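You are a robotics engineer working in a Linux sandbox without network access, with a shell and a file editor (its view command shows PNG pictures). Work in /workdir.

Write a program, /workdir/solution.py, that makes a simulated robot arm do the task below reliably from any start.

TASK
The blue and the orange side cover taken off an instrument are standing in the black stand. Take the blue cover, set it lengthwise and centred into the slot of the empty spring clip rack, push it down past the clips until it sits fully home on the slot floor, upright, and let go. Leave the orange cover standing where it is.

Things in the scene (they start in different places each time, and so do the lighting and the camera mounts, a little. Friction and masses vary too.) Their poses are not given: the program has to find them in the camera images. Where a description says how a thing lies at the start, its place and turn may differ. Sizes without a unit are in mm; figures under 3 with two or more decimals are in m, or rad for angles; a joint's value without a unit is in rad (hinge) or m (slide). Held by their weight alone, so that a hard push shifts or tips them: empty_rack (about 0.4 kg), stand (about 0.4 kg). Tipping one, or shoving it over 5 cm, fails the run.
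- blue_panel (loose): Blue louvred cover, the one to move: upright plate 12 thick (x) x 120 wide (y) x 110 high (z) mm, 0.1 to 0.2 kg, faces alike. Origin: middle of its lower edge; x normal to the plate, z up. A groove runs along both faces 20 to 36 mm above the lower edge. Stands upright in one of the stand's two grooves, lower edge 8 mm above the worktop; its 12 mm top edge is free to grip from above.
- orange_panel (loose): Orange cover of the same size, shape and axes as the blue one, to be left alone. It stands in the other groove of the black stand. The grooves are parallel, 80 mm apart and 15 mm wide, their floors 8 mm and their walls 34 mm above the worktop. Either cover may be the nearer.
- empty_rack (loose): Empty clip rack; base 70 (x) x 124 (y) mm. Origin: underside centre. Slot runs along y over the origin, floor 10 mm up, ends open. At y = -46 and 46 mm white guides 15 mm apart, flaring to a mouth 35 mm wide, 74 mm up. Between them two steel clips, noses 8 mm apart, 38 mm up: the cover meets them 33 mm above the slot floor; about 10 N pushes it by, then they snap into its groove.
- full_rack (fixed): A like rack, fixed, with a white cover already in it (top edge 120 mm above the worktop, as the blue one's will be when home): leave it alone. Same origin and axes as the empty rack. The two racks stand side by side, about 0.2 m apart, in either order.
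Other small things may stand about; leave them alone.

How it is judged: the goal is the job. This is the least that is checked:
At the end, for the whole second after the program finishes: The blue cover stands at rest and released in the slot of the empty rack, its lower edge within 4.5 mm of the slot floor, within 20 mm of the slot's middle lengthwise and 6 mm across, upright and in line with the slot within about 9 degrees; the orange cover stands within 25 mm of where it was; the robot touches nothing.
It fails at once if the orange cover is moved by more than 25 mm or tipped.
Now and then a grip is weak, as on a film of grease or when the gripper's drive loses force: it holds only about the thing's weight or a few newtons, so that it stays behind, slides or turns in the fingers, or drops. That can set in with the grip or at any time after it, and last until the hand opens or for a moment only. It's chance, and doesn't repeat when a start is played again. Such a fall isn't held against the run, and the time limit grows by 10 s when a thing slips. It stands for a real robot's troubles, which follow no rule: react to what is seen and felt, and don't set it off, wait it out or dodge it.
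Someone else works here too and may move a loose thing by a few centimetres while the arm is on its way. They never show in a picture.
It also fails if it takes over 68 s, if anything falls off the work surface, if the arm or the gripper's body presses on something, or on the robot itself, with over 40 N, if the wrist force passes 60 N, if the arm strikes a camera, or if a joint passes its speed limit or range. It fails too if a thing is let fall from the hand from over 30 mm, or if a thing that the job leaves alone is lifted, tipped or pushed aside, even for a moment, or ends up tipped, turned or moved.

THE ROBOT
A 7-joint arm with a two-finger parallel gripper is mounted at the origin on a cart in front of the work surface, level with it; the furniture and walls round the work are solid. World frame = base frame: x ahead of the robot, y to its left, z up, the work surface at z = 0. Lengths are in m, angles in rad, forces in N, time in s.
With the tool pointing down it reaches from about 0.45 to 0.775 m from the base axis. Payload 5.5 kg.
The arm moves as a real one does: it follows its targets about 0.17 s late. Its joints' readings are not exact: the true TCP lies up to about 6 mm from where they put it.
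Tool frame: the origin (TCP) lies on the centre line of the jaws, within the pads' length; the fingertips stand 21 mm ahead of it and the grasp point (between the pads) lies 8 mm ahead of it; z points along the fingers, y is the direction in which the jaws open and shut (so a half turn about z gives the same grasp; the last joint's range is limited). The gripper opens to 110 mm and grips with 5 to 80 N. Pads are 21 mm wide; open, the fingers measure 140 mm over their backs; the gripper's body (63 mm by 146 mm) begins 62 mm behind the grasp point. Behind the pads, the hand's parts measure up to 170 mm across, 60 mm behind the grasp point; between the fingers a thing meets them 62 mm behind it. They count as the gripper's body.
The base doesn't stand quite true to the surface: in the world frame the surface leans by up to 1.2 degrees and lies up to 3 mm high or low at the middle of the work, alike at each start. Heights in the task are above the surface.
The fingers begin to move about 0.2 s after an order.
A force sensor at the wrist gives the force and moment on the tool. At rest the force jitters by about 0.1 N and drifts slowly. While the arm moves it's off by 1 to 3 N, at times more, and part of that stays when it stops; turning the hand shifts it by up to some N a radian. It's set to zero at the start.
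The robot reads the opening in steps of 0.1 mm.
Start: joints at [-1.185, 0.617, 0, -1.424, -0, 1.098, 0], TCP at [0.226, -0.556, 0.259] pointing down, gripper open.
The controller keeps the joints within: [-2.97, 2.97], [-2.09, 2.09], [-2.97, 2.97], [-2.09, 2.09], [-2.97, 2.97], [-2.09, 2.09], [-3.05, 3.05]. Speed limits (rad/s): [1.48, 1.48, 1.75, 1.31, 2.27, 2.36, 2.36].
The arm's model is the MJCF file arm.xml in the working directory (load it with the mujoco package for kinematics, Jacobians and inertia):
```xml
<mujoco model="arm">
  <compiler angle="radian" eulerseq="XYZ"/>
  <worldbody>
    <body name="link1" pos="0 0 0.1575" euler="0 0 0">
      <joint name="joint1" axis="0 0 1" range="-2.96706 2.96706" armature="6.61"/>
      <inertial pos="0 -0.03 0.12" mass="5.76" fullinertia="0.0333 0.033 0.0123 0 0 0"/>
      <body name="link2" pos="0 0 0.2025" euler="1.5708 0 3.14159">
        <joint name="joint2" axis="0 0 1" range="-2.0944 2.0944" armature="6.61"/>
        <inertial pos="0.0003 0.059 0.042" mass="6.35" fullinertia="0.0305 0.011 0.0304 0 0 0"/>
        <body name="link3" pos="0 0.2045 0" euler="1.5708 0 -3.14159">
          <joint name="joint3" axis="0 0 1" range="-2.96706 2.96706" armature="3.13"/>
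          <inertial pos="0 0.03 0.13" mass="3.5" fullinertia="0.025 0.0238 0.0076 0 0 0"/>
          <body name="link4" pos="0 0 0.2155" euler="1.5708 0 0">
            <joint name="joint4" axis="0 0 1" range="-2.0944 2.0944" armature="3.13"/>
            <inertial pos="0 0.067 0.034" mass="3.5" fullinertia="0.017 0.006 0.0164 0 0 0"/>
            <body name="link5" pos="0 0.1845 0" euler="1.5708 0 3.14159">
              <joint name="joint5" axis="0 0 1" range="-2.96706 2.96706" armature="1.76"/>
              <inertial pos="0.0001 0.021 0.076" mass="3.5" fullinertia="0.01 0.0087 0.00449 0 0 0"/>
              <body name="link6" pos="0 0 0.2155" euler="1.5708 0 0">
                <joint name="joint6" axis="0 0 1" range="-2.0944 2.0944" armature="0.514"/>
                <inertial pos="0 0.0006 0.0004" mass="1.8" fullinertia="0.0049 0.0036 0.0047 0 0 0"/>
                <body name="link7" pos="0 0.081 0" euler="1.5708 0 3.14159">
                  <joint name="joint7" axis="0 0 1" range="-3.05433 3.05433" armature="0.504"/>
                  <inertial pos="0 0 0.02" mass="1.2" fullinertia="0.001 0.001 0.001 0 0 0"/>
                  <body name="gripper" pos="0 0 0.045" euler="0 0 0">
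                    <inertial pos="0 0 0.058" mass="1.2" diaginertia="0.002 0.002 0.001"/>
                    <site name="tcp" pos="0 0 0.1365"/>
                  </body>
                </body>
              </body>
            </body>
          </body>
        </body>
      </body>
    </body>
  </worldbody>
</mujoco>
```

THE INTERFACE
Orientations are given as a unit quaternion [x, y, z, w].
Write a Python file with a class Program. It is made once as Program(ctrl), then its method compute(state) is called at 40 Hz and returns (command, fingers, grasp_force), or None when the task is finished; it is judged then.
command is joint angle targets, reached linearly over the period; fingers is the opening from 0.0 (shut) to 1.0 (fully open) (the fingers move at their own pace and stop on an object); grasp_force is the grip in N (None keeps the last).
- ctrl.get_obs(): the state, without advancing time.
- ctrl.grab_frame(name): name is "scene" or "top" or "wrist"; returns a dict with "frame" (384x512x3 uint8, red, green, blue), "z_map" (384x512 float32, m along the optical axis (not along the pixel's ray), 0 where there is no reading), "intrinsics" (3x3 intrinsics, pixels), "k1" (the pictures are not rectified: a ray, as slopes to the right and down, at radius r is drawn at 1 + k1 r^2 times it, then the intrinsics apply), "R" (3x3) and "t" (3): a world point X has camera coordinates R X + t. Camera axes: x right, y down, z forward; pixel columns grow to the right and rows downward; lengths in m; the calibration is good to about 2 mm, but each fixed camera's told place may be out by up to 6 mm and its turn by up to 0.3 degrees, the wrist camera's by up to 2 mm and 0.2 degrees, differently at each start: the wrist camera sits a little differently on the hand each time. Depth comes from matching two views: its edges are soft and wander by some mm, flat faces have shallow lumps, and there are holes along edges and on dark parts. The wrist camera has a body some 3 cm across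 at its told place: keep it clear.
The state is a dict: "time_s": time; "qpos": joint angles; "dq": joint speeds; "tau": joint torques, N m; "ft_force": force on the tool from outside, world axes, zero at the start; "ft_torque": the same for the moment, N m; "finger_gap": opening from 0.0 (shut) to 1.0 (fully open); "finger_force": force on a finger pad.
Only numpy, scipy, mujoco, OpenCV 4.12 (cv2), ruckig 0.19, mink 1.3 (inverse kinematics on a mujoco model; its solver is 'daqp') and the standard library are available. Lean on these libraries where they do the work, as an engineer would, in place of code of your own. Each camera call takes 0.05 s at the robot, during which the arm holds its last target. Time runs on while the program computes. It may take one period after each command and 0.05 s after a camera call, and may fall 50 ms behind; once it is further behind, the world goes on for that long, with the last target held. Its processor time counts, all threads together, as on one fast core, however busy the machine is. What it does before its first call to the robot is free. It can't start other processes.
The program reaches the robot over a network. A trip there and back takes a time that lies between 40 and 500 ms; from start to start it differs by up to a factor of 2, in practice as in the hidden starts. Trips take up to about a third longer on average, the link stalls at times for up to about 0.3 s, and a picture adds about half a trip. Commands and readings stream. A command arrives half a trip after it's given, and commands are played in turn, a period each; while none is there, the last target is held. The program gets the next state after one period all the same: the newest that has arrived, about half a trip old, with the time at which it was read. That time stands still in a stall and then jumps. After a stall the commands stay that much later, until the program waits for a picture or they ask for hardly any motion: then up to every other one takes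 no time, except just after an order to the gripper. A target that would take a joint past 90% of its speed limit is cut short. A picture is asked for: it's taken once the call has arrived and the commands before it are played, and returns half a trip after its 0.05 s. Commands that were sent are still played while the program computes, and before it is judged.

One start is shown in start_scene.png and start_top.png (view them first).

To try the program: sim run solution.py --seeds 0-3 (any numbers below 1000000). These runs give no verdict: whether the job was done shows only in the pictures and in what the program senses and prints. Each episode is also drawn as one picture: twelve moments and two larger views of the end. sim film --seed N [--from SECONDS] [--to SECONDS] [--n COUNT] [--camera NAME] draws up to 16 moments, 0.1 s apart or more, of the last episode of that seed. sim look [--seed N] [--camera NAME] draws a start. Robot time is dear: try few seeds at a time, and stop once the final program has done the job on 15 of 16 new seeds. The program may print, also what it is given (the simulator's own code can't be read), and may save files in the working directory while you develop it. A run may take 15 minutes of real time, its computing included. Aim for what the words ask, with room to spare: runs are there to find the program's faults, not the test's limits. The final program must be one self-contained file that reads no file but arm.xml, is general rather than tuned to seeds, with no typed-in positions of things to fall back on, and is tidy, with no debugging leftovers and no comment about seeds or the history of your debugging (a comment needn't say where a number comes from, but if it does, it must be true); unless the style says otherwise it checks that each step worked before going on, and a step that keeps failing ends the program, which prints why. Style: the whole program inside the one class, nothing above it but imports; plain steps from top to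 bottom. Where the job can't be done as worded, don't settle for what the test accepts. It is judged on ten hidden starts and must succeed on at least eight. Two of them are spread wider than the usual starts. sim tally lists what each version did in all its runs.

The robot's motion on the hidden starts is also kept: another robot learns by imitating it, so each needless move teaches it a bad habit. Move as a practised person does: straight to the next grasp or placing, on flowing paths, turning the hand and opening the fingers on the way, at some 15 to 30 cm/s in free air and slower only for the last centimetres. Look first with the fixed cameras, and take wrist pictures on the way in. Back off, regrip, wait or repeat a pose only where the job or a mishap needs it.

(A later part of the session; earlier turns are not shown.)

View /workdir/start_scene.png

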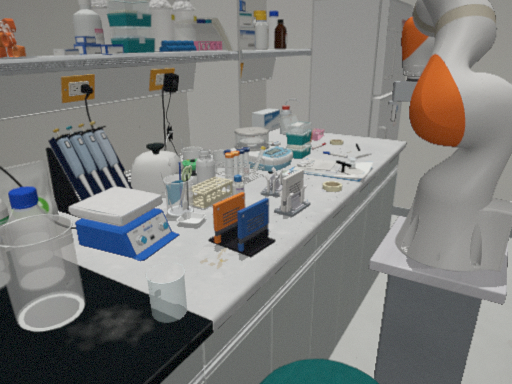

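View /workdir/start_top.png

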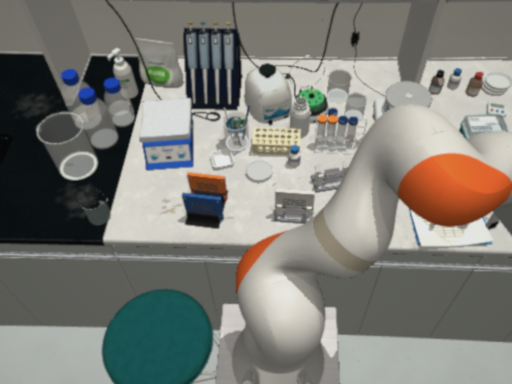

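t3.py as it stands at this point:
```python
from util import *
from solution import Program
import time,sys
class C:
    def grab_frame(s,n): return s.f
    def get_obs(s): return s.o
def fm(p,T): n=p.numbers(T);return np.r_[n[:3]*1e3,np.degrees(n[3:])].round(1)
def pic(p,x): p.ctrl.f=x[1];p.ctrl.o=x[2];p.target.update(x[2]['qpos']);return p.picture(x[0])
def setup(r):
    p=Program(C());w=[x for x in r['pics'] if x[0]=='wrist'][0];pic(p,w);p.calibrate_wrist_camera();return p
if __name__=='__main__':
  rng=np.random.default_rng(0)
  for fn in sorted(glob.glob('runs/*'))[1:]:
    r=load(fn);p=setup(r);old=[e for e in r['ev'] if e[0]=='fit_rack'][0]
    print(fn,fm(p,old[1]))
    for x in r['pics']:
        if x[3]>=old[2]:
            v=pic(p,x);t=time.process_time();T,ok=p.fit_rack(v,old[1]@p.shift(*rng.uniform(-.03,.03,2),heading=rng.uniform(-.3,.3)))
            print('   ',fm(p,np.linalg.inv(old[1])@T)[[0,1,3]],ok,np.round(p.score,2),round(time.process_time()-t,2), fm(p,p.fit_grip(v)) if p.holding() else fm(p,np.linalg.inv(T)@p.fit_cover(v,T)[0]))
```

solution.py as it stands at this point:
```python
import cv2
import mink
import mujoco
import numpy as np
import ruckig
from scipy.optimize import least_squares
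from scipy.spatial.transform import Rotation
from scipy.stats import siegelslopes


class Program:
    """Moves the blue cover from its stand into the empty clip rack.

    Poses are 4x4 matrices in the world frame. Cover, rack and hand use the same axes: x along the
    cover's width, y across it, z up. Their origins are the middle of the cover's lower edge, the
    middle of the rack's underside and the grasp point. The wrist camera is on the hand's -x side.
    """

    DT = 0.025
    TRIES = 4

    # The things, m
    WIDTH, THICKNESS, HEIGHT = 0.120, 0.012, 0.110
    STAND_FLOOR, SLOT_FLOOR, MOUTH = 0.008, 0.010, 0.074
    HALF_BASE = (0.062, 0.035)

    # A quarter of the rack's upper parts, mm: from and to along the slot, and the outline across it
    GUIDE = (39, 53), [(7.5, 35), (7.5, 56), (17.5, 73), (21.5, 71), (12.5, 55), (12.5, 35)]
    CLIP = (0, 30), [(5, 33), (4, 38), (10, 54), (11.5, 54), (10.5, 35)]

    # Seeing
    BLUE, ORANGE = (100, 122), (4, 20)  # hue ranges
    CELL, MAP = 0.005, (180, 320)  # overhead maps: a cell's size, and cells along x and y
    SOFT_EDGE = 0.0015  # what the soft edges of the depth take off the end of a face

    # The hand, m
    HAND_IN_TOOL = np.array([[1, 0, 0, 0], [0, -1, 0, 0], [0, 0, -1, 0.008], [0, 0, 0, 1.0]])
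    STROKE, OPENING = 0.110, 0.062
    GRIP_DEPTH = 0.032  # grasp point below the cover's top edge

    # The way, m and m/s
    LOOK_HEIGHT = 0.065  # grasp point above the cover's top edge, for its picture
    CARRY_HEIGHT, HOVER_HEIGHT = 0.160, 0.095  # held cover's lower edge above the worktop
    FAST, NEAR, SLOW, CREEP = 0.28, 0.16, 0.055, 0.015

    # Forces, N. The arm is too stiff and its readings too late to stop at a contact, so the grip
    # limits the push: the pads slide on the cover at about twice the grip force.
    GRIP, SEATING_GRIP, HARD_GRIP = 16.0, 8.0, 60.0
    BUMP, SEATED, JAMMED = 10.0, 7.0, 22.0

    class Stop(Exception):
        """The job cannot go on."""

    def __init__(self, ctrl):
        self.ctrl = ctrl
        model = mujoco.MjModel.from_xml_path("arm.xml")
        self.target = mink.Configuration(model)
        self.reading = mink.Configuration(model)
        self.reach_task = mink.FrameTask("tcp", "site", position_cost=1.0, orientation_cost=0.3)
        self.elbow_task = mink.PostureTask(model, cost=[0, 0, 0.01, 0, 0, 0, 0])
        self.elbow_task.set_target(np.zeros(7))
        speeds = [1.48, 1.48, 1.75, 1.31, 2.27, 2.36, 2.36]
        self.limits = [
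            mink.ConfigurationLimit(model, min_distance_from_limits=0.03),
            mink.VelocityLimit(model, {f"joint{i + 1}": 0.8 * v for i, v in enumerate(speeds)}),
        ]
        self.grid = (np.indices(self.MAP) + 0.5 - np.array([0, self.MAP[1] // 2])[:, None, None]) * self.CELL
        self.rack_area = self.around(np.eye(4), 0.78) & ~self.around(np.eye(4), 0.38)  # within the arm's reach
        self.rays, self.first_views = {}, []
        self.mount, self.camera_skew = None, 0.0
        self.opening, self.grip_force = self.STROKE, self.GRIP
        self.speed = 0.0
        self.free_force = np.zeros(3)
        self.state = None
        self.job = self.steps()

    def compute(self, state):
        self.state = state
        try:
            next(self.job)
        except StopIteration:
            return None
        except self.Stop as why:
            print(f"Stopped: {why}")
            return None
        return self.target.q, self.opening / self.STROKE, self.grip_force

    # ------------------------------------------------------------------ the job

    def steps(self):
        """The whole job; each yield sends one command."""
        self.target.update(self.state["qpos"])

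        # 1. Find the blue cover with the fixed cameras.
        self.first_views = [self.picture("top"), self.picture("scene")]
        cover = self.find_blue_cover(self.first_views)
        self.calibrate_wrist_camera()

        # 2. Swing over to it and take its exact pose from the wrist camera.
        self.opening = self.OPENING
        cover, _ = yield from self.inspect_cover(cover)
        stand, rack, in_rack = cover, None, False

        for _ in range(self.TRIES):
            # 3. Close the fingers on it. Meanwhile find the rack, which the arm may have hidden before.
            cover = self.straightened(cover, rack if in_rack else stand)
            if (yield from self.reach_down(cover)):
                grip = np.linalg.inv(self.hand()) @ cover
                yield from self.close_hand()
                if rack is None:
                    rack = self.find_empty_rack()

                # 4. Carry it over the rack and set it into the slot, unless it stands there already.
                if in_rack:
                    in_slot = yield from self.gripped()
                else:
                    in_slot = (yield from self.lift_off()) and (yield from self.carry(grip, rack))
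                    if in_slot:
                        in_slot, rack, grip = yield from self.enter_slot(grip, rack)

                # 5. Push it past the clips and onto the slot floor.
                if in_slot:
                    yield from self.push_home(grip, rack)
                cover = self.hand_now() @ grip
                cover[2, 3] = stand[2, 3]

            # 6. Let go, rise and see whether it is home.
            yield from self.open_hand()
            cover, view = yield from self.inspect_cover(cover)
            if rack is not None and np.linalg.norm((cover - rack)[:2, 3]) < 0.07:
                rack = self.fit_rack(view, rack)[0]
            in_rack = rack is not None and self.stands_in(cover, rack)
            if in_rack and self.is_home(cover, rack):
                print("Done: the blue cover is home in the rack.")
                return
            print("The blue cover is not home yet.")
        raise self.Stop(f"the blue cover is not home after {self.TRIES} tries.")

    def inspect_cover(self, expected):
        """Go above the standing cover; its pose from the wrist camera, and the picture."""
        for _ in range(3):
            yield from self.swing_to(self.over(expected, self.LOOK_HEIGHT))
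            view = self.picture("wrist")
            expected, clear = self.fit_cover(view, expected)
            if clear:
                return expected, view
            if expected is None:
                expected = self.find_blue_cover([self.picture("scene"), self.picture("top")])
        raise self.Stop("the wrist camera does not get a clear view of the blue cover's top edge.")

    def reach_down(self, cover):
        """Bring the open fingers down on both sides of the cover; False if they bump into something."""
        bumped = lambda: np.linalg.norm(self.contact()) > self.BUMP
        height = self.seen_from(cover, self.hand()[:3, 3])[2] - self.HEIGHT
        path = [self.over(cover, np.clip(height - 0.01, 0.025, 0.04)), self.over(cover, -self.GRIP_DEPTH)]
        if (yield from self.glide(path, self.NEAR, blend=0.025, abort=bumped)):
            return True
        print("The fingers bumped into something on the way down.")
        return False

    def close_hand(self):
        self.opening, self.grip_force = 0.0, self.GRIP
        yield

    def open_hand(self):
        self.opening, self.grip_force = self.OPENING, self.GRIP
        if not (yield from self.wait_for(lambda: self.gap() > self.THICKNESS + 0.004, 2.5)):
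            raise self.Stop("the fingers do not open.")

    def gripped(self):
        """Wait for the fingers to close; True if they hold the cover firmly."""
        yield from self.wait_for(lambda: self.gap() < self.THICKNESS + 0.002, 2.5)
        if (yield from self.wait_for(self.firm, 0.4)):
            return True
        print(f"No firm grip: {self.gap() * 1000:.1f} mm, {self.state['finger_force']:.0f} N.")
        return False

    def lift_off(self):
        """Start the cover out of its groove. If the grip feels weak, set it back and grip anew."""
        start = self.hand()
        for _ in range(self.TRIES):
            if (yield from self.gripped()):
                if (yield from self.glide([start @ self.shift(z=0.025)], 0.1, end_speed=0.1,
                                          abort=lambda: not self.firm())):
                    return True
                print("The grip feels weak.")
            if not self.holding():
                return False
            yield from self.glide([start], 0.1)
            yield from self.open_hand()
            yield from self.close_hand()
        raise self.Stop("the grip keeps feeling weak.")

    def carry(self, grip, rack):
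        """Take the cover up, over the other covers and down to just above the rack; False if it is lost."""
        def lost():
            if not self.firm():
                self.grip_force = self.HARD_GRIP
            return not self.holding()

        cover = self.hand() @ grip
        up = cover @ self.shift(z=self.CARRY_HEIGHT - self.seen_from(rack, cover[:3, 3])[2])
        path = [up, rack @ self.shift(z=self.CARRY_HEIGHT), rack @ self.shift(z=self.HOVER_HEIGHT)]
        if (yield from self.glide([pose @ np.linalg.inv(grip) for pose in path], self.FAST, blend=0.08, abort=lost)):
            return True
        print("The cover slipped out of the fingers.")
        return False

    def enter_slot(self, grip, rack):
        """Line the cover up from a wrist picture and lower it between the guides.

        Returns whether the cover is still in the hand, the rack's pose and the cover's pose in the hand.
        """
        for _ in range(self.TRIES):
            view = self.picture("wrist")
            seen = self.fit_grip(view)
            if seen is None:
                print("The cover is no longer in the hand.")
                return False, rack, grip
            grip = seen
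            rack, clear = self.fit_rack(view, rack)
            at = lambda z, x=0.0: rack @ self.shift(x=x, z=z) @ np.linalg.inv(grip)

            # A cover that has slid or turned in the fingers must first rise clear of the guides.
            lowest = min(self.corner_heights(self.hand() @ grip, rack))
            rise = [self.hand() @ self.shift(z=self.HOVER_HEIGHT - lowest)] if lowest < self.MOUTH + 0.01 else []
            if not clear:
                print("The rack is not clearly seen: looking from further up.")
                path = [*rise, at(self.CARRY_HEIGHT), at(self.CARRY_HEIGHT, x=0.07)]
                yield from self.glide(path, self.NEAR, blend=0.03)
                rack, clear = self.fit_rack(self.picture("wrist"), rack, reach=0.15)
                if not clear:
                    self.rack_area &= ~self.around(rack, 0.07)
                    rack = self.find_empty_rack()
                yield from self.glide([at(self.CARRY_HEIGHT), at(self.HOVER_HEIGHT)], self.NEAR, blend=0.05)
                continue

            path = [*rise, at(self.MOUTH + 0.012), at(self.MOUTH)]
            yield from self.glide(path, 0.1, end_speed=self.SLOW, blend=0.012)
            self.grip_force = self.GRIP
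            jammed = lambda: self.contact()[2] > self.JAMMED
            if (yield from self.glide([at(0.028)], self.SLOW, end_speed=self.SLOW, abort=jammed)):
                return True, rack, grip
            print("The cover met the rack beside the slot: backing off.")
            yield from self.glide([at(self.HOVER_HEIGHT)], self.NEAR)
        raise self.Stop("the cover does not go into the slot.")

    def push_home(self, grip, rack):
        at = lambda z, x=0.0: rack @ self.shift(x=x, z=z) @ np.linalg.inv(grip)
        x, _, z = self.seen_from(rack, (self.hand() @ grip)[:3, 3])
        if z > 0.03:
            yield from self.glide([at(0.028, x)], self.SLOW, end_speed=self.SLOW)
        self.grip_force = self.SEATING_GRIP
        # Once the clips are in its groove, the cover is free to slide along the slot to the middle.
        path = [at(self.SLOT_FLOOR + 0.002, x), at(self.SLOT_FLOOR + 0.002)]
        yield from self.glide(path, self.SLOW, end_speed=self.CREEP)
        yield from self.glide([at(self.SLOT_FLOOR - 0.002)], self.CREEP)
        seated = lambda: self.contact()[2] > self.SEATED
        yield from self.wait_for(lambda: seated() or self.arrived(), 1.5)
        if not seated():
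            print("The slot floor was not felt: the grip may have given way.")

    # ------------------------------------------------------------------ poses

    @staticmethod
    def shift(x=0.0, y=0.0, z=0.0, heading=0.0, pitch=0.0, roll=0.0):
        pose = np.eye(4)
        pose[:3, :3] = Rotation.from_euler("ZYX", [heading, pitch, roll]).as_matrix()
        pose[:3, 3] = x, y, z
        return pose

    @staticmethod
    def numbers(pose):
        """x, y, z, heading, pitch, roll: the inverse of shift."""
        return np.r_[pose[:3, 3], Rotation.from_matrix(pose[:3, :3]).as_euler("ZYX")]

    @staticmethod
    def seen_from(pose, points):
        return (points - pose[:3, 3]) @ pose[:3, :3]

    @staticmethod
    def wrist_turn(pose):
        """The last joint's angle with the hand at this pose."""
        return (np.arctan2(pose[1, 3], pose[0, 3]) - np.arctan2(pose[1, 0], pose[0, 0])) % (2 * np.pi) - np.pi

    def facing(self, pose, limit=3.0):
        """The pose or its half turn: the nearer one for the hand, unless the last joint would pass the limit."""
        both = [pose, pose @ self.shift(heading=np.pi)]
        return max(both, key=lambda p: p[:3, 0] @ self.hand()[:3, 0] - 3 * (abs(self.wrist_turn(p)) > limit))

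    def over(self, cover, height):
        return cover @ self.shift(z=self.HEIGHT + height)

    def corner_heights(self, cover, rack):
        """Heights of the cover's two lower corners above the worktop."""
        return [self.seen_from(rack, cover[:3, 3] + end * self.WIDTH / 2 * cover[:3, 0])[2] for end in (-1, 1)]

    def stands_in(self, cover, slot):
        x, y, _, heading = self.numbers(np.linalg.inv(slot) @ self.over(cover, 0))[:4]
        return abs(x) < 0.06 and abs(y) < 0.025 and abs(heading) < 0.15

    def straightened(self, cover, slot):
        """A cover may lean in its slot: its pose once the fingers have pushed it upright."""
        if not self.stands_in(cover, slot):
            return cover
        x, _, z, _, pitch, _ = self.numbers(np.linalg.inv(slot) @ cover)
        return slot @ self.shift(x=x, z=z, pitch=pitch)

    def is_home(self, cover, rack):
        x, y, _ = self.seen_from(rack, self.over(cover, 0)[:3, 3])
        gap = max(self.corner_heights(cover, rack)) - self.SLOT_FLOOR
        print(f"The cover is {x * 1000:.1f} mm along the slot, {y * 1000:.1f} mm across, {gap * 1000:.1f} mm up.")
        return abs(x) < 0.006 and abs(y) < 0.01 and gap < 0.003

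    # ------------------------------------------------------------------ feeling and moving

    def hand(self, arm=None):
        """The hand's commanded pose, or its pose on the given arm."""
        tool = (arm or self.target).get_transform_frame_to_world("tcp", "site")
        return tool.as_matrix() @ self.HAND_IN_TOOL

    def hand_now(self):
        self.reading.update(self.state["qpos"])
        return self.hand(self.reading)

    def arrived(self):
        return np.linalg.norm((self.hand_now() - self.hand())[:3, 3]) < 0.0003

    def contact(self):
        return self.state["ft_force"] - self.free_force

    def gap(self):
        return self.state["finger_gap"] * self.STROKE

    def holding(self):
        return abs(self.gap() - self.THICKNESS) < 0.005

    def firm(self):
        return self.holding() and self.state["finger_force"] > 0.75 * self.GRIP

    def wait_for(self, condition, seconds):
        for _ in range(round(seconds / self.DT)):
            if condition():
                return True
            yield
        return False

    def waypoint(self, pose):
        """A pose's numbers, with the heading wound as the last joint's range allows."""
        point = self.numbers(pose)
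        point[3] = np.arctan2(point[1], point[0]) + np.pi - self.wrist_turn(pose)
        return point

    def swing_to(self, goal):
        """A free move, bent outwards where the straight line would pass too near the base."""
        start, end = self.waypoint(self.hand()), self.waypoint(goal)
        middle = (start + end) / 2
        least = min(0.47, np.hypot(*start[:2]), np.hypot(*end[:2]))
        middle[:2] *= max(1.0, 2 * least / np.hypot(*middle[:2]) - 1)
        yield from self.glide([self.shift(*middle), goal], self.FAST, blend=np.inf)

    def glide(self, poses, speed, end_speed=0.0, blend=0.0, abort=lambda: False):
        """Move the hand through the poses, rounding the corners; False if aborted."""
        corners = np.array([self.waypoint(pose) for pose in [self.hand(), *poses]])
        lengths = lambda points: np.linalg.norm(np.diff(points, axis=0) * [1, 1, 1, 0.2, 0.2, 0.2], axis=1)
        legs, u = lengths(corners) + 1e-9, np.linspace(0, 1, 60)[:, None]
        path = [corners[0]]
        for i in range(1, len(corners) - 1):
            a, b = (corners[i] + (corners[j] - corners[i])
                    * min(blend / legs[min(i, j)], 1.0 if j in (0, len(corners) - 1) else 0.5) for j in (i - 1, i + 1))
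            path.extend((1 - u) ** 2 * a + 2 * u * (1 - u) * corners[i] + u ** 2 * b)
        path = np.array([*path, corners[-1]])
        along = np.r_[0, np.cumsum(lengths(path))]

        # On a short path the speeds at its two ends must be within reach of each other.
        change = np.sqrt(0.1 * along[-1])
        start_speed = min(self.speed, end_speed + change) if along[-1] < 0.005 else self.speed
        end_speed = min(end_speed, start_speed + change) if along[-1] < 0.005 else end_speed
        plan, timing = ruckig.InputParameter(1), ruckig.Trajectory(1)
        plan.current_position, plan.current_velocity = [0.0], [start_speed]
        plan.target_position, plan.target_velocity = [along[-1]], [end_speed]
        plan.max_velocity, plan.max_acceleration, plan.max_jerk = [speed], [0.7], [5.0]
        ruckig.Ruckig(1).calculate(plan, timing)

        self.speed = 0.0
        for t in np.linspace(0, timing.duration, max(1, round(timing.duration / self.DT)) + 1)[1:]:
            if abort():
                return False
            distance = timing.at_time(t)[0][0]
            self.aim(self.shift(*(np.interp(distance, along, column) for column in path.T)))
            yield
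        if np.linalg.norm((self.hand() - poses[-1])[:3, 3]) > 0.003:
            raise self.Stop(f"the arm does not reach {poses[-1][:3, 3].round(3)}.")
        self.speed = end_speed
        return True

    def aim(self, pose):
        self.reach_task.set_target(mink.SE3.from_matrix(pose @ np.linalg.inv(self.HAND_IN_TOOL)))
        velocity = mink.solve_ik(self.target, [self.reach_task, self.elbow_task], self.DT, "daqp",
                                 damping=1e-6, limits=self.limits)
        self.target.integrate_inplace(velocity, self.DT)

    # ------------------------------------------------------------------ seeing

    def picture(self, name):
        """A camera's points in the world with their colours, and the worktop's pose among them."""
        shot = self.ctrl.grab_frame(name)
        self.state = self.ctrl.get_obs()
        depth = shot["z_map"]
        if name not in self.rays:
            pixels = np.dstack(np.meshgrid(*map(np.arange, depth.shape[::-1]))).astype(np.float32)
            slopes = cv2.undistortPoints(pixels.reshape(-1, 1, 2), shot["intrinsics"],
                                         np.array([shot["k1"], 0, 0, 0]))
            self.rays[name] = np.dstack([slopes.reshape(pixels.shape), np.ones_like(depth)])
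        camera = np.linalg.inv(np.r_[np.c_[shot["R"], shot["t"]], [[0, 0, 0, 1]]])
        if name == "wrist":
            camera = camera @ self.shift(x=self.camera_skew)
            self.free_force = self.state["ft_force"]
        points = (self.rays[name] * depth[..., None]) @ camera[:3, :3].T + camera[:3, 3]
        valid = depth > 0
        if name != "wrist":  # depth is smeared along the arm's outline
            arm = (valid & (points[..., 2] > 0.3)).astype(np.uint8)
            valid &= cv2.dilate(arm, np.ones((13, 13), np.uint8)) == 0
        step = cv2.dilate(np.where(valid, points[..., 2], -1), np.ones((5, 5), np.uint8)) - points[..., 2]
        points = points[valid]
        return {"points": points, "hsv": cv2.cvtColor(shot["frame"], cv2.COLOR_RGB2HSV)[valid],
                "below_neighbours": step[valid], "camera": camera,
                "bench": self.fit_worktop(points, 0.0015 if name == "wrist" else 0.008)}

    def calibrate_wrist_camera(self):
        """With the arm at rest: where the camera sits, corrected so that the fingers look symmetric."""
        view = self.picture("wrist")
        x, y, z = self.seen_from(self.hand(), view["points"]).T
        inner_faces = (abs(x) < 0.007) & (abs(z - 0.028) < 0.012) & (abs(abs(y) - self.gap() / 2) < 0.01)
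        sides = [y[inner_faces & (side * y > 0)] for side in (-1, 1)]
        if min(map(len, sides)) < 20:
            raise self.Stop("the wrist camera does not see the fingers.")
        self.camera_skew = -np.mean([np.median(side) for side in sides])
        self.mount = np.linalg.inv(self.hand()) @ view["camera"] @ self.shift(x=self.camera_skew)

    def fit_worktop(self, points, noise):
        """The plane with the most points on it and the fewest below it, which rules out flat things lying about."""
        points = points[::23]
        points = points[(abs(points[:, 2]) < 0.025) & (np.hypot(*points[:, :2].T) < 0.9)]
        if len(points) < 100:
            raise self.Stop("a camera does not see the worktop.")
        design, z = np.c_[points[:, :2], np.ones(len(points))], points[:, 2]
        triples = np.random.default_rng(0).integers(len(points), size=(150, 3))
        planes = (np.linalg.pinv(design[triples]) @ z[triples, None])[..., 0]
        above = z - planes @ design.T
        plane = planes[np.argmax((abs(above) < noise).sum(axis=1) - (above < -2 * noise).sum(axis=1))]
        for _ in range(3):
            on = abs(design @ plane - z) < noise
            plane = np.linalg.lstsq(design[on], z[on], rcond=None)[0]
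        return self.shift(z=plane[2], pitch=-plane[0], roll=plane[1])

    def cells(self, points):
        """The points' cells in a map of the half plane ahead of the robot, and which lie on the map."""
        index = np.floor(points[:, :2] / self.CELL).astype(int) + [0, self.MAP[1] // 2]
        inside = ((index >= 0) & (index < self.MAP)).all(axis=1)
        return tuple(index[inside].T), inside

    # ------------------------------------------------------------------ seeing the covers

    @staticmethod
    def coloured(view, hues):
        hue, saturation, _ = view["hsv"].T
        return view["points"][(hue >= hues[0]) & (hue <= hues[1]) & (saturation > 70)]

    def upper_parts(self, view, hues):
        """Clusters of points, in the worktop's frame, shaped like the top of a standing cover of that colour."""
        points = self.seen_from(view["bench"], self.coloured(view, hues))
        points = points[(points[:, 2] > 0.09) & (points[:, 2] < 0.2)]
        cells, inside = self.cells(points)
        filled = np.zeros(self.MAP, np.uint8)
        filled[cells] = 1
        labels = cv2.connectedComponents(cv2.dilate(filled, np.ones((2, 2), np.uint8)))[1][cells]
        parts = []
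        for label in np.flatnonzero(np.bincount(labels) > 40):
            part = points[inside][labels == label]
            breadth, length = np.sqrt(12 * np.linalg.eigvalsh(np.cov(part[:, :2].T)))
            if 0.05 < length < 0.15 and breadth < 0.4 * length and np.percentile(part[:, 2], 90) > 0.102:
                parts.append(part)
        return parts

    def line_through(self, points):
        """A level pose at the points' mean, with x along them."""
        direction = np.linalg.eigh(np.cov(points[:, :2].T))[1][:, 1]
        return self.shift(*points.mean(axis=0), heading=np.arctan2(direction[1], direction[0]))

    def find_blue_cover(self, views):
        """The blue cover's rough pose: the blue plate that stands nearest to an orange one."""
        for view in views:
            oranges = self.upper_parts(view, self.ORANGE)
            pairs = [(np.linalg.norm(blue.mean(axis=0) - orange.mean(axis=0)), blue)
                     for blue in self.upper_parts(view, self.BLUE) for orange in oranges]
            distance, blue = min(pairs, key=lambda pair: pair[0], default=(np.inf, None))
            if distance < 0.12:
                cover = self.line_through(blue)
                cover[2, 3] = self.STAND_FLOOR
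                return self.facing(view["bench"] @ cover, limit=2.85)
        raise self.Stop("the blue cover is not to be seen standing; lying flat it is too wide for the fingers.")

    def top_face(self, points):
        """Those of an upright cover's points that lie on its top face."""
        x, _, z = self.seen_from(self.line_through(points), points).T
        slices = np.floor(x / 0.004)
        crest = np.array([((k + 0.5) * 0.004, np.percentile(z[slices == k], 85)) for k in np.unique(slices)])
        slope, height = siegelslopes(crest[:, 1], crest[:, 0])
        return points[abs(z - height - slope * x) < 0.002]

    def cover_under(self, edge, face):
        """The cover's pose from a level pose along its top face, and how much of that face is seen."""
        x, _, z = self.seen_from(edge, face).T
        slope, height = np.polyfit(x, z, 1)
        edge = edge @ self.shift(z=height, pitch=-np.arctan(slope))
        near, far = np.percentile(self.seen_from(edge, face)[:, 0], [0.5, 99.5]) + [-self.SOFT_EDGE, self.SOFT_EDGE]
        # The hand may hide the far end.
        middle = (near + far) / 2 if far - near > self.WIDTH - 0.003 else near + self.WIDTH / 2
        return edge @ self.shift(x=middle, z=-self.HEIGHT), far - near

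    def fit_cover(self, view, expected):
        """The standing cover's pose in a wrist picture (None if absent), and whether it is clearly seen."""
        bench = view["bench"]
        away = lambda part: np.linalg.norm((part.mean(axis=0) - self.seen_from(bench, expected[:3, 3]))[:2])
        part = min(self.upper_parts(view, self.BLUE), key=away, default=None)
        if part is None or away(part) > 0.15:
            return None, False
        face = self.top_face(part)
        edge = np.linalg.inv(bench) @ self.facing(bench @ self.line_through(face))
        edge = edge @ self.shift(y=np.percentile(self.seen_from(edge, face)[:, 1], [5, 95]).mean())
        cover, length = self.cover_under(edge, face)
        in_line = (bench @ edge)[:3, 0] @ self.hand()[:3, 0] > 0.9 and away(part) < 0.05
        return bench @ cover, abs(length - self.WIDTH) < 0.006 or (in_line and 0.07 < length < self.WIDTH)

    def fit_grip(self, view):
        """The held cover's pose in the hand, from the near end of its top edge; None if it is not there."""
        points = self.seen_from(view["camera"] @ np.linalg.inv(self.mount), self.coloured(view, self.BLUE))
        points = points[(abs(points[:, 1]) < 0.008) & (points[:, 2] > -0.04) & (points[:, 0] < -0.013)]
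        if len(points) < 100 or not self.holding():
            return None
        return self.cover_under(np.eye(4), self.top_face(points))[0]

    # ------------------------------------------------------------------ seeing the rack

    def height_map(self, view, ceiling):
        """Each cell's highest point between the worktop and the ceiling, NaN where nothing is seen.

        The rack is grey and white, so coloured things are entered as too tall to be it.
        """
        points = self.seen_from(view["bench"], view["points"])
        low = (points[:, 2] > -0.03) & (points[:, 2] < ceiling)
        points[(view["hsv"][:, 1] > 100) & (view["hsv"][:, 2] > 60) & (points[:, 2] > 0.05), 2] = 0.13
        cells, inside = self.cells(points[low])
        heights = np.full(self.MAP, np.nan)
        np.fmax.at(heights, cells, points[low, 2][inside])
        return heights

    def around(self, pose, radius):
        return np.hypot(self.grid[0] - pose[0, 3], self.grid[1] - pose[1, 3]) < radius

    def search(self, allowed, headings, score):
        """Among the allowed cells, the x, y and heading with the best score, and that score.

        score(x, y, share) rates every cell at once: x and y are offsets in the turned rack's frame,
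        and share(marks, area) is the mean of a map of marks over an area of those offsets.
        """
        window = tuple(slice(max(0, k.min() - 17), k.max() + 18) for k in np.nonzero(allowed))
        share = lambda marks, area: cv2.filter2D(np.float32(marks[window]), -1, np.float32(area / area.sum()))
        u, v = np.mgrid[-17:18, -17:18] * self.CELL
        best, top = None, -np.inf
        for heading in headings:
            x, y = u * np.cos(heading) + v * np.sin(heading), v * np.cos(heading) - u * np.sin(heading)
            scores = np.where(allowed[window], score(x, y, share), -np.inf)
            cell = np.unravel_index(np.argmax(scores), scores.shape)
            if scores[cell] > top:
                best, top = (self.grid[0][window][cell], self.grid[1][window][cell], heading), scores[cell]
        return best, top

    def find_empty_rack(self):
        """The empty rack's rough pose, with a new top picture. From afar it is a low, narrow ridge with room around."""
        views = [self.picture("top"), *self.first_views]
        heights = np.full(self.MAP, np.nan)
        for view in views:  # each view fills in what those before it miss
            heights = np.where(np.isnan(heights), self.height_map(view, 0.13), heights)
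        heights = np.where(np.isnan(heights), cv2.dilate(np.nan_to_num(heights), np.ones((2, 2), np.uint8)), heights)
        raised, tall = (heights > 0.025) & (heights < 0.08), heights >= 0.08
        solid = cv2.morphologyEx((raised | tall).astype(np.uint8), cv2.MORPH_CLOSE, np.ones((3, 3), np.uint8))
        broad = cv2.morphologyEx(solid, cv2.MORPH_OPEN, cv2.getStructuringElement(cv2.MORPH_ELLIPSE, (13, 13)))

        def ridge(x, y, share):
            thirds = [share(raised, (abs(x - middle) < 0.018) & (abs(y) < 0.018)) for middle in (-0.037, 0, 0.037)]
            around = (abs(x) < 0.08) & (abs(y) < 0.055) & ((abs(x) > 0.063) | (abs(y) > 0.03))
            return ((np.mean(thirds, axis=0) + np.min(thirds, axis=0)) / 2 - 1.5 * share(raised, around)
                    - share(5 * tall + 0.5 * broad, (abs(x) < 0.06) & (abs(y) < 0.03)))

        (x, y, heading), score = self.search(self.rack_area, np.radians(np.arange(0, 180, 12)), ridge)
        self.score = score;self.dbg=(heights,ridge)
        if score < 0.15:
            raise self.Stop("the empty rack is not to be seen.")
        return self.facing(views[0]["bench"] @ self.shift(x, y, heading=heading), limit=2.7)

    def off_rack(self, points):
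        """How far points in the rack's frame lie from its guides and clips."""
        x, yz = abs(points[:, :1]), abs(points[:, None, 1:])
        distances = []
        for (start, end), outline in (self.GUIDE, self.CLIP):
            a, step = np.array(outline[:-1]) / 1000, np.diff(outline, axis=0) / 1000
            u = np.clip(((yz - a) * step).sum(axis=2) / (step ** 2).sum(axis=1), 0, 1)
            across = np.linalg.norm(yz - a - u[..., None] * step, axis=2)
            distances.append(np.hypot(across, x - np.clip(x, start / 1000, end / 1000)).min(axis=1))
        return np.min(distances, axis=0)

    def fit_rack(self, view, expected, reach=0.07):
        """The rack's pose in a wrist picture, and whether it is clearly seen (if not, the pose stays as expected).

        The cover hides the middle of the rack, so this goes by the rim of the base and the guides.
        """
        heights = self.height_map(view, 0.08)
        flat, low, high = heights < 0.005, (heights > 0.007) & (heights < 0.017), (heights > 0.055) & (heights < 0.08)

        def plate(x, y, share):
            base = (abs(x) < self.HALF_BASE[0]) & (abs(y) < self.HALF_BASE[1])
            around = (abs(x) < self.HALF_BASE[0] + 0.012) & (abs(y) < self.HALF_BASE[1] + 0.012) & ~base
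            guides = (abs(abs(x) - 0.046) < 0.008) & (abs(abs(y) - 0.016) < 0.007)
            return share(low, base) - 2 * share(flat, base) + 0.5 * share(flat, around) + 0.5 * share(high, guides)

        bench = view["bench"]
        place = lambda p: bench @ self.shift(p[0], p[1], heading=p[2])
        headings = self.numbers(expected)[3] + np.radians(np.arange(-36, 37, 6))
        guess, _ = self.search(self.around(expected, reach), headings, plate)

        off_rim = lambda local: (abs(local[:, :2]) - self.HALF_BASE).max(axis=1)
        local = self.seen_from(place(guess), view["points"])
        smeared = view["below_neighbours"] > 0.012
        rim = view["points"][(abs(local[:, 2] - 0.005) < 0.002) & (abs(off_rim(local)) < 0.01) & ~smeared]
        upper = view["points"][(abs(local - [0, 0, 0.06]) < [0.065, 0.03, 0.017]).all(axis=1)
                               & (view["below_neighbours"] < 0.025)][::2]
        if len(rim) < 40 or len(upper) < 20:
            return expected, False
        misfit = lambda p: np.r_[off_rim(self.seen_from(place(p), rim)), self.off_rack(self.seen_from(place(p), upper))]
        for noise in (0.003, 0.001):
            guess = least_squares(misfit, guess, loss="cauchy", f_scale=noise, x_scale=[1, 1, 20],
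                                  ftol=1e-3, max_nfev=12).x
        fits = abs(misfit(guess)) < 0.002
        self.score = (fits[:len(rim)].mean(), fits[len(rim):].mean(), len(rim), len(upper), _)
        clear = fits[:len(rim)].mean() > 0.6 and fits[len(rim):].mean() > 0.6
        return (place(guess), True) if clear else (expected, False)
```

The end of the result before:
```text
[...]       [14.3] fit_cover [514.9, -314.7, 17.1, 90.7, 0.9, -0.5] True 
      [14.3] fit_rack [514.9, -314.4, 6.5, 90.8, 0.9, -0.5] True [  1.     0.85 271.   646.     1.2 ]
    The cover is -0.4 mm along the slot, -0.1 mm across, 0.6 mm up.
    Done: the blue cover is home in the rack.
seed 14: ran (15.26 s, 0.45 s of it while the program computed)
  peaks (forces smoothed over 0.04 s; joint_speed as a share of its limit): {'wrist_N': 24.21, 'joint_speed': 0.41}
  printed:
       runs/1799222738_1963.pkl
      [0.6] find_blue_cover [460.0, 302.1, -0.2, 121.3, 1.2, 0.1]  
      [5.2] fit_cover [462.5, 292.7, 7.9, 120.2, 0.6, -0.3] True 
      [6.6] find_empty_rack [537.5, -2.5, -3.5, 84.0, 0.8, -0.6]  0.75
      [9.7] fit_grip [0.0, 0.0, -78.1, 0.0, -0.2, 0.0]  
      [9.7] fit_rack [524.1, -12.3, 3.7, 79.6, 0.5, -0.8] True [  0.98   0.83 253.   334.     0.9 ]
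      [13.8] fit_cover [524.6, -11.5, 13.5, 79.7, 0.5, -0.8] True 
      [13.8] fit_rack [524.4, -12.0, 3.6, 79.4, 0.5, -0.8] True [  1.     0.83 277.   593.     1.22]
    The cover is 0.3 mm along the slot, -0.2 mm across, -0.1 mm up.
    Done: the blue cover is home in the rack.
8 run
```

```bash
cd /workdir; cat > t6.py <<'E'
from t3 import *
ims=[];plots=[]
for fn in sorted(glob.glob('runs/*'))[int(sys.argv[1]):]:
    r=load(fn);p=Program(None);e=[e for e in r['ev'] if e[0]=='fit_rack']
    if not e: continue
    e=e[0];g=[e for e in r['ev'] if e[0]=='fit_grip'][0][1]
    if g is None: continue
    Z=[];F=[];T=[];P=[];pad=[]
    for s,q,f,gf in r['log']:
        p.target.update(s['qpos']);Z.append((np.linalg.inv(e[1])@p.hand()@g)[2,3]);F.append(s['ft_force']);T.append(s['time_s']);P.append(p.hand()[:3,3]);pad.append(s['finger_force'])
    Z,F,T,P,pad=map(np.array,(Z,F,T,P,pad));k=np.arange(len(Z))>e[2]
    c=k&(Z>.02)&(Z<.08)&(pad>1);fl=k&(Z<.014)&(pad>1);gr=(np.arange(len(Z))<e[2])&(pad>1)&(Z<.03)
    mx=lambda m:(np.round(F[m,2].max(),1),np.round(np.hypot(*F[m,:2].T).max(),1)) if m.any() else (0,0)
    print(fn[-8:],'grasp',*mx(gr),'clips',*mx(c),'floor',*mx(fl),'min pad',np.sort(pad[pad>0])[3].round(1),'q7',round(max(abs(l[1][6]) for l in r['log']),2),'q4',round(max(abs(l[1][3]) for l in r['log']),2))
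    x=[x for x in r['pics'] if x[3]==e[2]][0];ims.append(x[1]['frame'][:310,100:412,::-1])
    im=np.full((160,1248,3),255,np.uint8);u=np.r_[True,np.diff(T)>0];T,P=T[u],P[u];v=np.linalg.norm(P[3:]-P[:-3],axis=1)/(T[3:]-T[:-3])
    for y in(0,.1,.2,.3):cv2.line(im,(0,int(150-y*450)),(1248,int(150-y*450)),(220,220,220))
    for t in range(20):cv2.line(im,(t*70,0),(t*70,160),(235,235,235))
    cv2.polylines(im,[np.c_[T[2:-1]*70,150-v*450].astype(np.int32)],False,(200,0,0));cv2.polylines(im,[np.c_[T*70,150-P[:,2]*450].astype(np.int32)],False,(0,0,200));plots.append(im)
ims=(ims+[ims[0]*0]*8)[:8]
cv2.imwrite('pics/a.png',np.vstack([np.hstack(ims[:4]),np.hstack(ims[4:])]+plots[:3]))
E
python t6.py 0
```

View /workdir/pics/a.png

```text
1920.pkl grasp 3.5 1.4 clips 5.1 1.1 floor 18.7 4.0 min pad 8.0 q7 2.37 q4 1.88
1923.pkl grasp 5.7 1.6 clips 6.3 1.1 floor 18.8 4.1 min pad 8.0 q7 2.0 q4 1.92
1924.pkl grasp 5.7 1.2 clips 5.5 2.0 floor 19.2 4.5 min pad 8.0 q7 1.9 q4 1.93
1925.pkl grasp 5.9 1.4 clips 4.9 1.0 floor 17.0 3.7 min pad 8.0 q7 2.47 q4 1.9
1954.pkl grasp 7.5 1.6 clips 4.7 1.8 floor 17.6 4.0 min pad 8.0 q7 2.42 q4 2.04
1957.pkl grasp 3.4 1.0 clips 6.3 1.4 floor 20.4 4.3 min pad 8.0 q7 2.0 q4 1.93
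1960.pkl grasp 5.1 0.9 clips 4.3 1.2 floor 25.0 5.2 min pad 8.0 q7 1.93 q4 1.9
1963.pkl grasp 3.4 0.8 clips 6.2 1.5 floor 23.9 4.7 min pad 8.0 q7 1.76 q4 1.9
```

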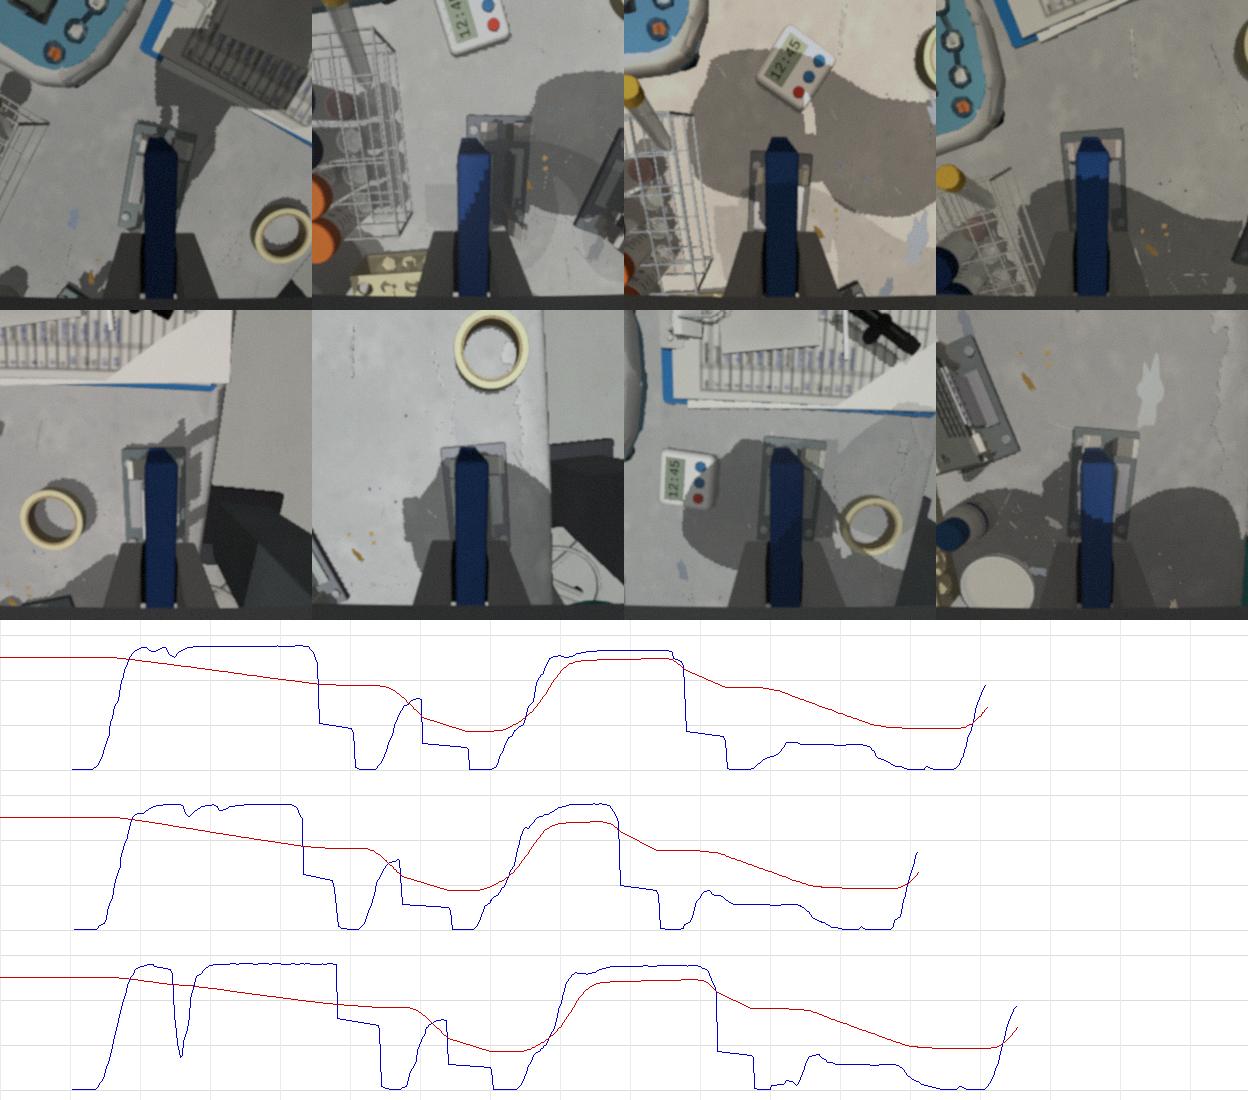

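```bash
cd /workdir; cat > t7.py <<'E'
from t3 import *
import re,os
txt=open('all.log').read()
for m in re.finditer(r"upsets: \[(.*?)\]\n  printed:\n\s+runs/(\S+)",txt):
    fn=[d+m[2] for d in('runs/','old/') if os.path.exists(d+m[2])][0];r=load(fn);p=Program(None)
    t=float(re.search(r'at ([\d.]+) s',m[1])[1]);rack=[e for e in r['ev'] if e[0]=='fit_rack'][-1][1]
    S=[l[0] for l in r['log']]+[x[2] for x in r['pics']];S.sort(key=lambda s:s['time_s'])
    T=[s['time_s'] for s in S];q=np.array([s['qpos'] for s in S]);p.target.update(np.array([np.interp(t,T,c) for c in q.T]))
    d=p.seen_from(rack,p.hand()[:3,3]);print(m[1],d,np.linalg.norm(d).round(3),[round(x[2]['time_s'],2) for x in r['pics']])
E
python t7.py
```

```text
'empty_rack was moved 19 mm at 11.2 s' [ 0.0159 -0.0022  0.2103] 0.211 [0.28, 0.71, 1.12, 5.22, 6.68, 9.97, 14.91]
'empty_rack was moved 25 mm at 3.5 s' [-0.1801  0.1481  0.2137] 0.316 [0.32, 0.87, 1.32, 5.2, 6.67, 10.02, 14.03, 19.2]
'empty_rack was moved 19 mm at 9.8 s' [ 0.0153 -0.0043  0.2139] 0.214 [0.28, 0.63, 0.95, 4.99, 6.42, 10.23, 14.54]
'empty_rack was moved 16 mm at 10.3 s' [-0.0139  0.0027  0.2064] 0.207 [0.28, 0.67, 0.99, 5.38, 6.76, 10.65, 14.95]
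'empty_rack was moved 22 mm at 8.9 s' [ 0.029  -0.0241  0.2087] 0.212 [0.28, 0.64, 1.02, 4.72, 6.14, 9.28, 13.62]
'empty_rack was moved 32 mm at 2.6 s' [-0.0291  0.1491  0.2249] 0.271 [0.24, 0.63, 1.02, 4.86, 6.24, 10.09, 14.34]
```

```bash
cd /workdir; python - <<'E'
s=open('solution.py').read()
def rep(a,b):
    global s
    assert s.count(a)==1,(a,s.count(a));s=s.replace(a,b)
rep("16.0, 8.0, 60.0","12.0, 7.0, 60.0")
rep("10.0, 7.0, 22.0","10.0, 7.0, 12.0")
rep("at about twice the grip force","at two to three times the grip force")
rep("STAND_FLOOR, SLOT_FLOOR, MOUTH = 0.008, 0.010, 0.074","STAND_FLOOR, SLOT_FLOOR, PAST_CLIPS, CLIP_TOP, MOUTH = 0.008, 0.010, 0.028, 0.055, 0.074")
a=s.index("        # On a short path");b=s.index("        plan, timing =")
s=s[:a]+s[b:]
rep("[0.0], [start_speed]","[0.0], [self.speed]")
a=s.index("    def enter_slot");b=s.index("    # ------------------------------------------------------------------ poses")
s=s[:a]+'''    def enter_slot(self, grip, rack):
        """Line the cover up from a wrist picture and push it down between the guides and past the clips.

        Returns whether the cover is still in the hand, the rack's pose and the cover's pose in the hand.
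        """
        at = lambda z, x=0.0: rack @ self.shift(x=x, z=z) @ np.linalg.inv(grip)
        lost = lambda: not self.holding()
        jammed = lambda: (self.contact()[2] > self.JAMMED
                          and min(self.corner_heights(self.hand_now() @ grip, rack)) > self.CLIP_TOP)

        for _ in range(self.TRIES):
            view = self.picture("wrist")
            if lost():
                break
            grip = self.fit_grip(view, grip)
            rack, clear = self.fit_rack(view, rack)

            # A cover that has slid or turned in the fingers must first rise clear of the guides.
            lowest = min(self.corner_heights(self.hand() @ grip, rack))
            rise = [self.shift(z=self.HOVER_HEIGHT - lowest) @ self.hand()] if lowest < self.MOUTH + 0.008 else []

            if not clear:
                print("The rack is not clearly seen: looking from further up and back.")
                yield from self.glide([*rise, at(self.CARRY_HEIGHT), at(self.CARRY_HEIGHT, x=0.08)], self.NEAR,
                                      blend=0.04)
                rack, clear = self.fit_rack(self.picture("wrist"), rack, reach=0.15)
                if not clear:
                    self.rack_area &= ~self.around(rack, 0.07)
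                    rack = self.find_empty_rack()
                yield from self.glide([at(self.CARRY_HEIGHT), at(self.HOVER_HEIGHT)], self.FAST, blend=0.06)
                continue

            yield from self.glide([*rise, at(self.MOUTH + 0.012), at(self.MOUTH)], 0.1, end_speed=self.SLOW,
                                  blend=0.012, abort=lost)
            self.grip_force = self.GRIP
            if (yield from self.glide([at(self.PAST_CLIPS)], self.SLOW, end_speed=self.SLOW,
                                      abort=lambda: lost() or jammed())):
                return True, rack, grip
            if lost():
                break
            print("The cover met the rack beside the slot: backing off.")
            yield from self.glide([at(self.HOVER_HEIGHT)], self.NEAR)
        else:
            raise self.Stop("the cover does not go into the slot.")
        print("The cover slipped out of the fingers.")
        return False, rack, grip

    def push_home(self, grip, rack):
        """Push the cover, held in the slot, onto the middle of the slot floor until the pads slide."""
        at = lambda z, x=0.0: rack @ self.shift(x=x, z=z) @ np.linalg.inv(grip)
        x, _, z = self.seen_from(rack, (self.hand() @ grip)[:3, 3])
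        if z > self.PAST_CLIPS + 0.002:
            yield from self.glide([at(self.PAST_CLIPS, x)], self.SLOW, end_speed=self.SLOW)

        # Once the clips are in its groove, the cover is free to slide along the slot to the middle.
        self.grip_force = self.SEATING_GRIP
        path = [at(self.SLOT_FLOOR + 0.002, x), at(self.SLOT_FLOOR + 0.002)]
        if (yield from self.glide(path, self.SLOW, end_speed=self.CREEP, abort=lambda: not self.holding())):
            yield from self.glide([at(self.SLOT_FLOOR - 0.002)], self.CREEP)

        seated = lambda: self.arrived(0.004) and self.contact()[2] > self.SEATED
        yield from self.wait_for(lambda: seated() or self.arrived(0.0003), 1.5)
        if not seated():
            print("The slot floor was not felt: the grip may have given way.")

'''+s[b:]
rep('''    def arrived(self):
        return np.linalg.norm((self.hand_now() - self.hand())[:3, 3]) < 0.0003''','''    def arrived(self, tolerance):
        return np.linalg.norm((self.hand_now() - self.hand())[:3, 3]) < tolerance''')
rep('''    def fit_grip(self, view):
        """The held cover's pose in the hand, from the near end of its top edge; None if it is not there."""''','''    def fit_grip(self, view, expected):
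        """The held cover's pose in the hand, from the near end of its top edge."""''')
rep('''        if len(points) < 100 or not self.holding():
            return None
''','''        if len(points) < 100:
            return expected
''')
rep('''                # 5. Push it past the clips and onto the slot floor.''','''                # 5. Push it home.''')
open('solution.py','w').write(s)
E
cat > inject.py <<'E'


_Hooked = Program
class Program(_Hooked):
    def __init__(s, c):
        super().__init__(c); s.n = 0
        fr, fe, ph, fc = s.fit_rack, s.find_empty_rack, s.push_home, s.fit_cover
        def once():
            s.n += 1; return s.n == 1
        def biased(T):
            def f(*a, **k):
                r, ok = fr(*a, **k); return (r @ T if once() else r), ok
            return f
        if MODE == 'along': s.fit_rack = biased(s.shift(x=.017))
        if MODE == 'jam': s.fit_rack = biased(s.shift(y=.022))
        if MODE == 'false':
            def f():
                r = fe(); return s.shift(x=-.05, y=-.0, z=0) @ s.shift(.52, -.45, .008, heading=2.4) if once() else r
            s.find_empty_rack = f
        if MODE == 'clips':
            s.PAST_CLIPS = .045
            def f(g, r):
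                if once():
                    s.PAST_CLIPS = .028; s.speed = 0; yield from s.wait_for(lambda: False, .5)
                else: yield from ph(g, r)
            s.push_home = f
        if MODE == 'turned':
            rd = s.reach_down
            def f(cover):
                if once():
                    yield from s.glide([s.over(cover, .04), s.over(cover, -.012) @ s.shift(x=.006, pitch=.2)], .16, blend=.025)
                    cover[:] = s.hand() @ s.shift(z=-.078); s.real = True
                    return True
                return (yield from rd(cover))
            s.reach_down = f
        if MODE == 'flip':
            fa = s.facing
            s.facing = lambda p, limit=3.0: fa(p, 1.5 if limit == 2.85 else limit)
E
sed -i 's/def g(\*a):/def g(*a, **k):/; s/r = fn(\*a);/r = fn(*a, **k);/' hook.py
i=8; for m in along jam clips false flip; do (cat solution.py hook.py; echo "MODE='$m'"; cat inject.py) > inj_$m.py; echo "== $m"; sim run inj_$m.py --seeds $((i+2)) | tee -a inj.log | grep -v drawn; i=$((i+1)); done
```

```text
== along
seed 10: ran (20.62 s, 0.57 s of it while the program computed)
  peaks (forces smoothed over 0.04 s; joint_speed as a share of its limit): {'wrist_N': 16.54, 'joint_speed': 0.43}
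  printed:
       runs/1799222856_2115.pkl
      [0.7] find_blue_cover [513.4, 112.0, 11.5, 51.9, 0.3, -0.5]  
      [4.8] fit_cover [524.7, 114.5, 8.6, 56.0, 0.1, -0.8] True 
      [6.4] find_empty_rack [637.5, -237.5, 7.7, 72.0, 0.5, -0.5]  0.72
      [9.8] fit_grip [-0.5, 0.0, -78.2, 0.0, -0.0, 0.0]  
      [9.8] fit_rack [630.3, -234.6, 5.8, 75.8, 0.6, -0.9] True [  1.     0.77 247.   167.     0.79]
      [14.3] fit_cover [634.7, -218.1, 15.6, 75.9, 0.5, -0.8] True 
      [14.3] fit_rack [630.6, -234.7, 5.8, 75.7, 0.6, -0.8] True [  0.99   0.83 290.   708.     1.24]
    The cover is 17.0 mm along the slot, -0.1 mm across, 0.1 mm up.
    The blue cover is not home yet.
    The slot floor was not felt: the grip may have given way.
      [19.1] fit_cover [631.6, -231.4, 15.8, 75.9, 0.6, -0.9] True 
      [19.1] fit_rack [630.4, -234.6, 5.8, 75.8, 0.6, -0.9] True [  0.99   0.83 288.   614.     1.21]
    The cover is 3.3 mm along the slot, -0.5 mm across, -0.0 mm up.
    Done: the blue cover is home in the rack.
1 run
== jam
seed 11: stopped at 15.68 s: the force at the wrist passed 60 N (15.68 s, 0.46 s of it while the program computed)
  peaks (forces smoothed over 0.04 s; joint_speed as a share of its limit): {'wrist_N': 60.44, 'joint_speed': 0.44}
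  printed:
       runs/1799222892_2142.pkl
      [0.8] find_blue_cover [410.1, 183.9, 2.8, 67.4, 0.9, -0.3]  
      [5.4] fit_cover [421.4, 189.6, 8.6, 70.2, 0.1, -0.5] True 
      [6.9] find_empty_rack [412.5, -297.5, 2.8, 96.0, 1.0, -0.1]  0.81
      [10.7] fit_grip [-0.1, 0.0, -78.7, 0.0, -0.0, 0.0]  
      [10.7] fit_rack [412.7, -289.1, 7.2, 97.2, 0.9, -0.3] True [  0.95   0.75 260.   128.     0.71]
    The cover met the rack beside the slot: backing off.
      [13.1] fit_grip [0.3, 0.0, -53.5, 0.0, -0.4, 0.0]  
      [13.1] fit_rack [412.2, -288.1, 7.0, 97.7, 0.8, -0.3] True [  0.97   0.88 171.   474.     0.69]
1 run
== clips
seed 12: ran (20.37 s, 0.51 s of it while the program computed)
  peaks (forces smoothed over 0.04 s; joint_speed as a share of its limit): {'wrist_N': 4.83, 'joint_speed': 0.4}
  printed:
       runs/1799222921_2165.pkl
      [0.8] find_blue_cover [562.7, 170.3, 3.1, 83.7, 0.7, -0.7]  
      [5.5] fit_cover [564.5, 173.6, 10.6, 84.9, 0.4, -0.7] True 
      [6.9] find_empty_rack [447.5, -192.5, -1.0, 84.0, 0.6, -0.4]  0.82
      [10.4] fit_grip [-0.5, 0.0, -78.0, 0.0, -0.1, 0.0]  
      [10.4] fit_rack [436.4, -186.1, 5.7, 88.7, 0.7, -0.7] True [  0.99   0.79 221.   183.     0.69]
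      [13.8] fit_cover [436.2, -185.3, 49.0, 89.0, 0.8, -0.7] True 
      [13.8] fit_rack [436.8, -185.9, 5.8, 89.1, 0.7, -0.7] True [  0.98   0.76 269.   451.     1.24]
    The cover is 0.3 mm along the slot, 0.1 mm across, 33.3 mm up.
    The blue cover is not home yet.
    The slot floor was not felt: the grip may have given way.
      [18.8] fit_cover [436.0, -183.6, 15.7, 89.1, 0.7, -0.7] True 
      [18.8] fit_rack [437.3, -185.9, 5.8, 88.8, 0.7, -0.7] True [  0.98   0.82 283.   626.     1.27]
    The cover is 2.0 mm along the slot, 1.3 mm across, 0.0 mm up.
    Done: the blue cover is home in the rack.
1 run
== false
seed 13: ran (20.81 s, 0.75 s of it while the program computed)
  peaks (forces smoothed over 0.04 s; joint_speed as a share of its limit): {'wrist_N': 22.23, 'joint_speed': 0.47}; upsets: ['empty_rack was moved 32 mm at 2.6 s']
  printed:
       runs/1799222960_2195.pkl
      [0.6] find_blue_cover [494.8, 188.1, 13.8, 92.1, 0.9, -0.4]  
      [4.9] fit_cover [494.6, 186.5, 8.6, 91.5, 0.5, -0.4] True 
      [6.2] find_empty_rack [527.5, -312.5, 14.0, 96.0, 0.9, -0.2]  0.75
      [10.6] fit_grip [0.2, 0.0, -77.6, 0.0, -0.1, 0.0]  
      [10.6] fit_rack [470.0, -450.0, 8.0, 137.5, 0.0, 0.0] False 0.75
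    The rack is not clearly seen: looking from further up and back.
      [12.3] fit_rack [470.0, -450.0, 8.0, 137.5, 0.0, 0.0] False 0.75
      [12.7] find_empty_rack [532.4, -332.5, 14.4, 108.0, 1.0, -0.2]  0.53
      [14.8] fit_grip [-0.1, 0.0, -77.6, 0.0, -0.1, 0.0]  
      [14.8] fit_rack [515.1, -315.5, 6.5, 90.4, 1.0, -0.5] True [  0.96   0.87 137.   191.     0.49]
      [19.3] fit_cover [514.8, -315.6, 17.0, 90.5, 0.9, -0.4] True 
      [19.3] fit_rack [515.1, -314.4, 6.5, 90.6, 0.9, -0.4] True [  0.99   0.84 263.   630.     1.19]
    The cover is -1.4 mm along the slot, 0.2 mm across, 0.5 mm up.
    Done: the blue cover is home in the rack.
1 run
== flip
seed 14: ran (15.29 s, 0.42 s of it while the program computed)
  peaks (forces smoothed over 0.04 s; joint_speed as a share of its limit): {'wrist_N': 19.89, 'joint_speed': 0.41}
  printed:
       runs/1799222992_2218.pkl
      [0.6] find_blue_cover [460.0, 302.1, -0.2, 121.3, 1.2, 0.1]  
      [5.2] fit_cover [462.5, 292.7, 7.9, 120.2, 0.6, -0.3] True 
      [6.6] find_empty_rack [537.5, -2.5, -3.5, 84.0, 0.8, -0.6]  0.75
      [9.7] fit_grip [-0.0, 0.0, -78.1, 0.0, -0.1, 0.0]  
      [9.7] fit_rack [524.0, -12.4, 3.6, 79.3, 0.5, -0.8] True [  0.98   0.83 247.   317.     0.9 ]
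      [13.8] fit_cover [524.7, -12.0, 13.5, 79.2, 0.5, -0.8] True 
      [13.8] fit_rack [524.3, -12.2, 3.7, 79.1, 0.5, -0.8] True [  0.97   0.82 278.   623.     1.24]
    The cover is 0.2 mm along the slot, -0.5 mm across, -0.2 mm up.
    Done: the blue cover is home in the rack.
1 run
```

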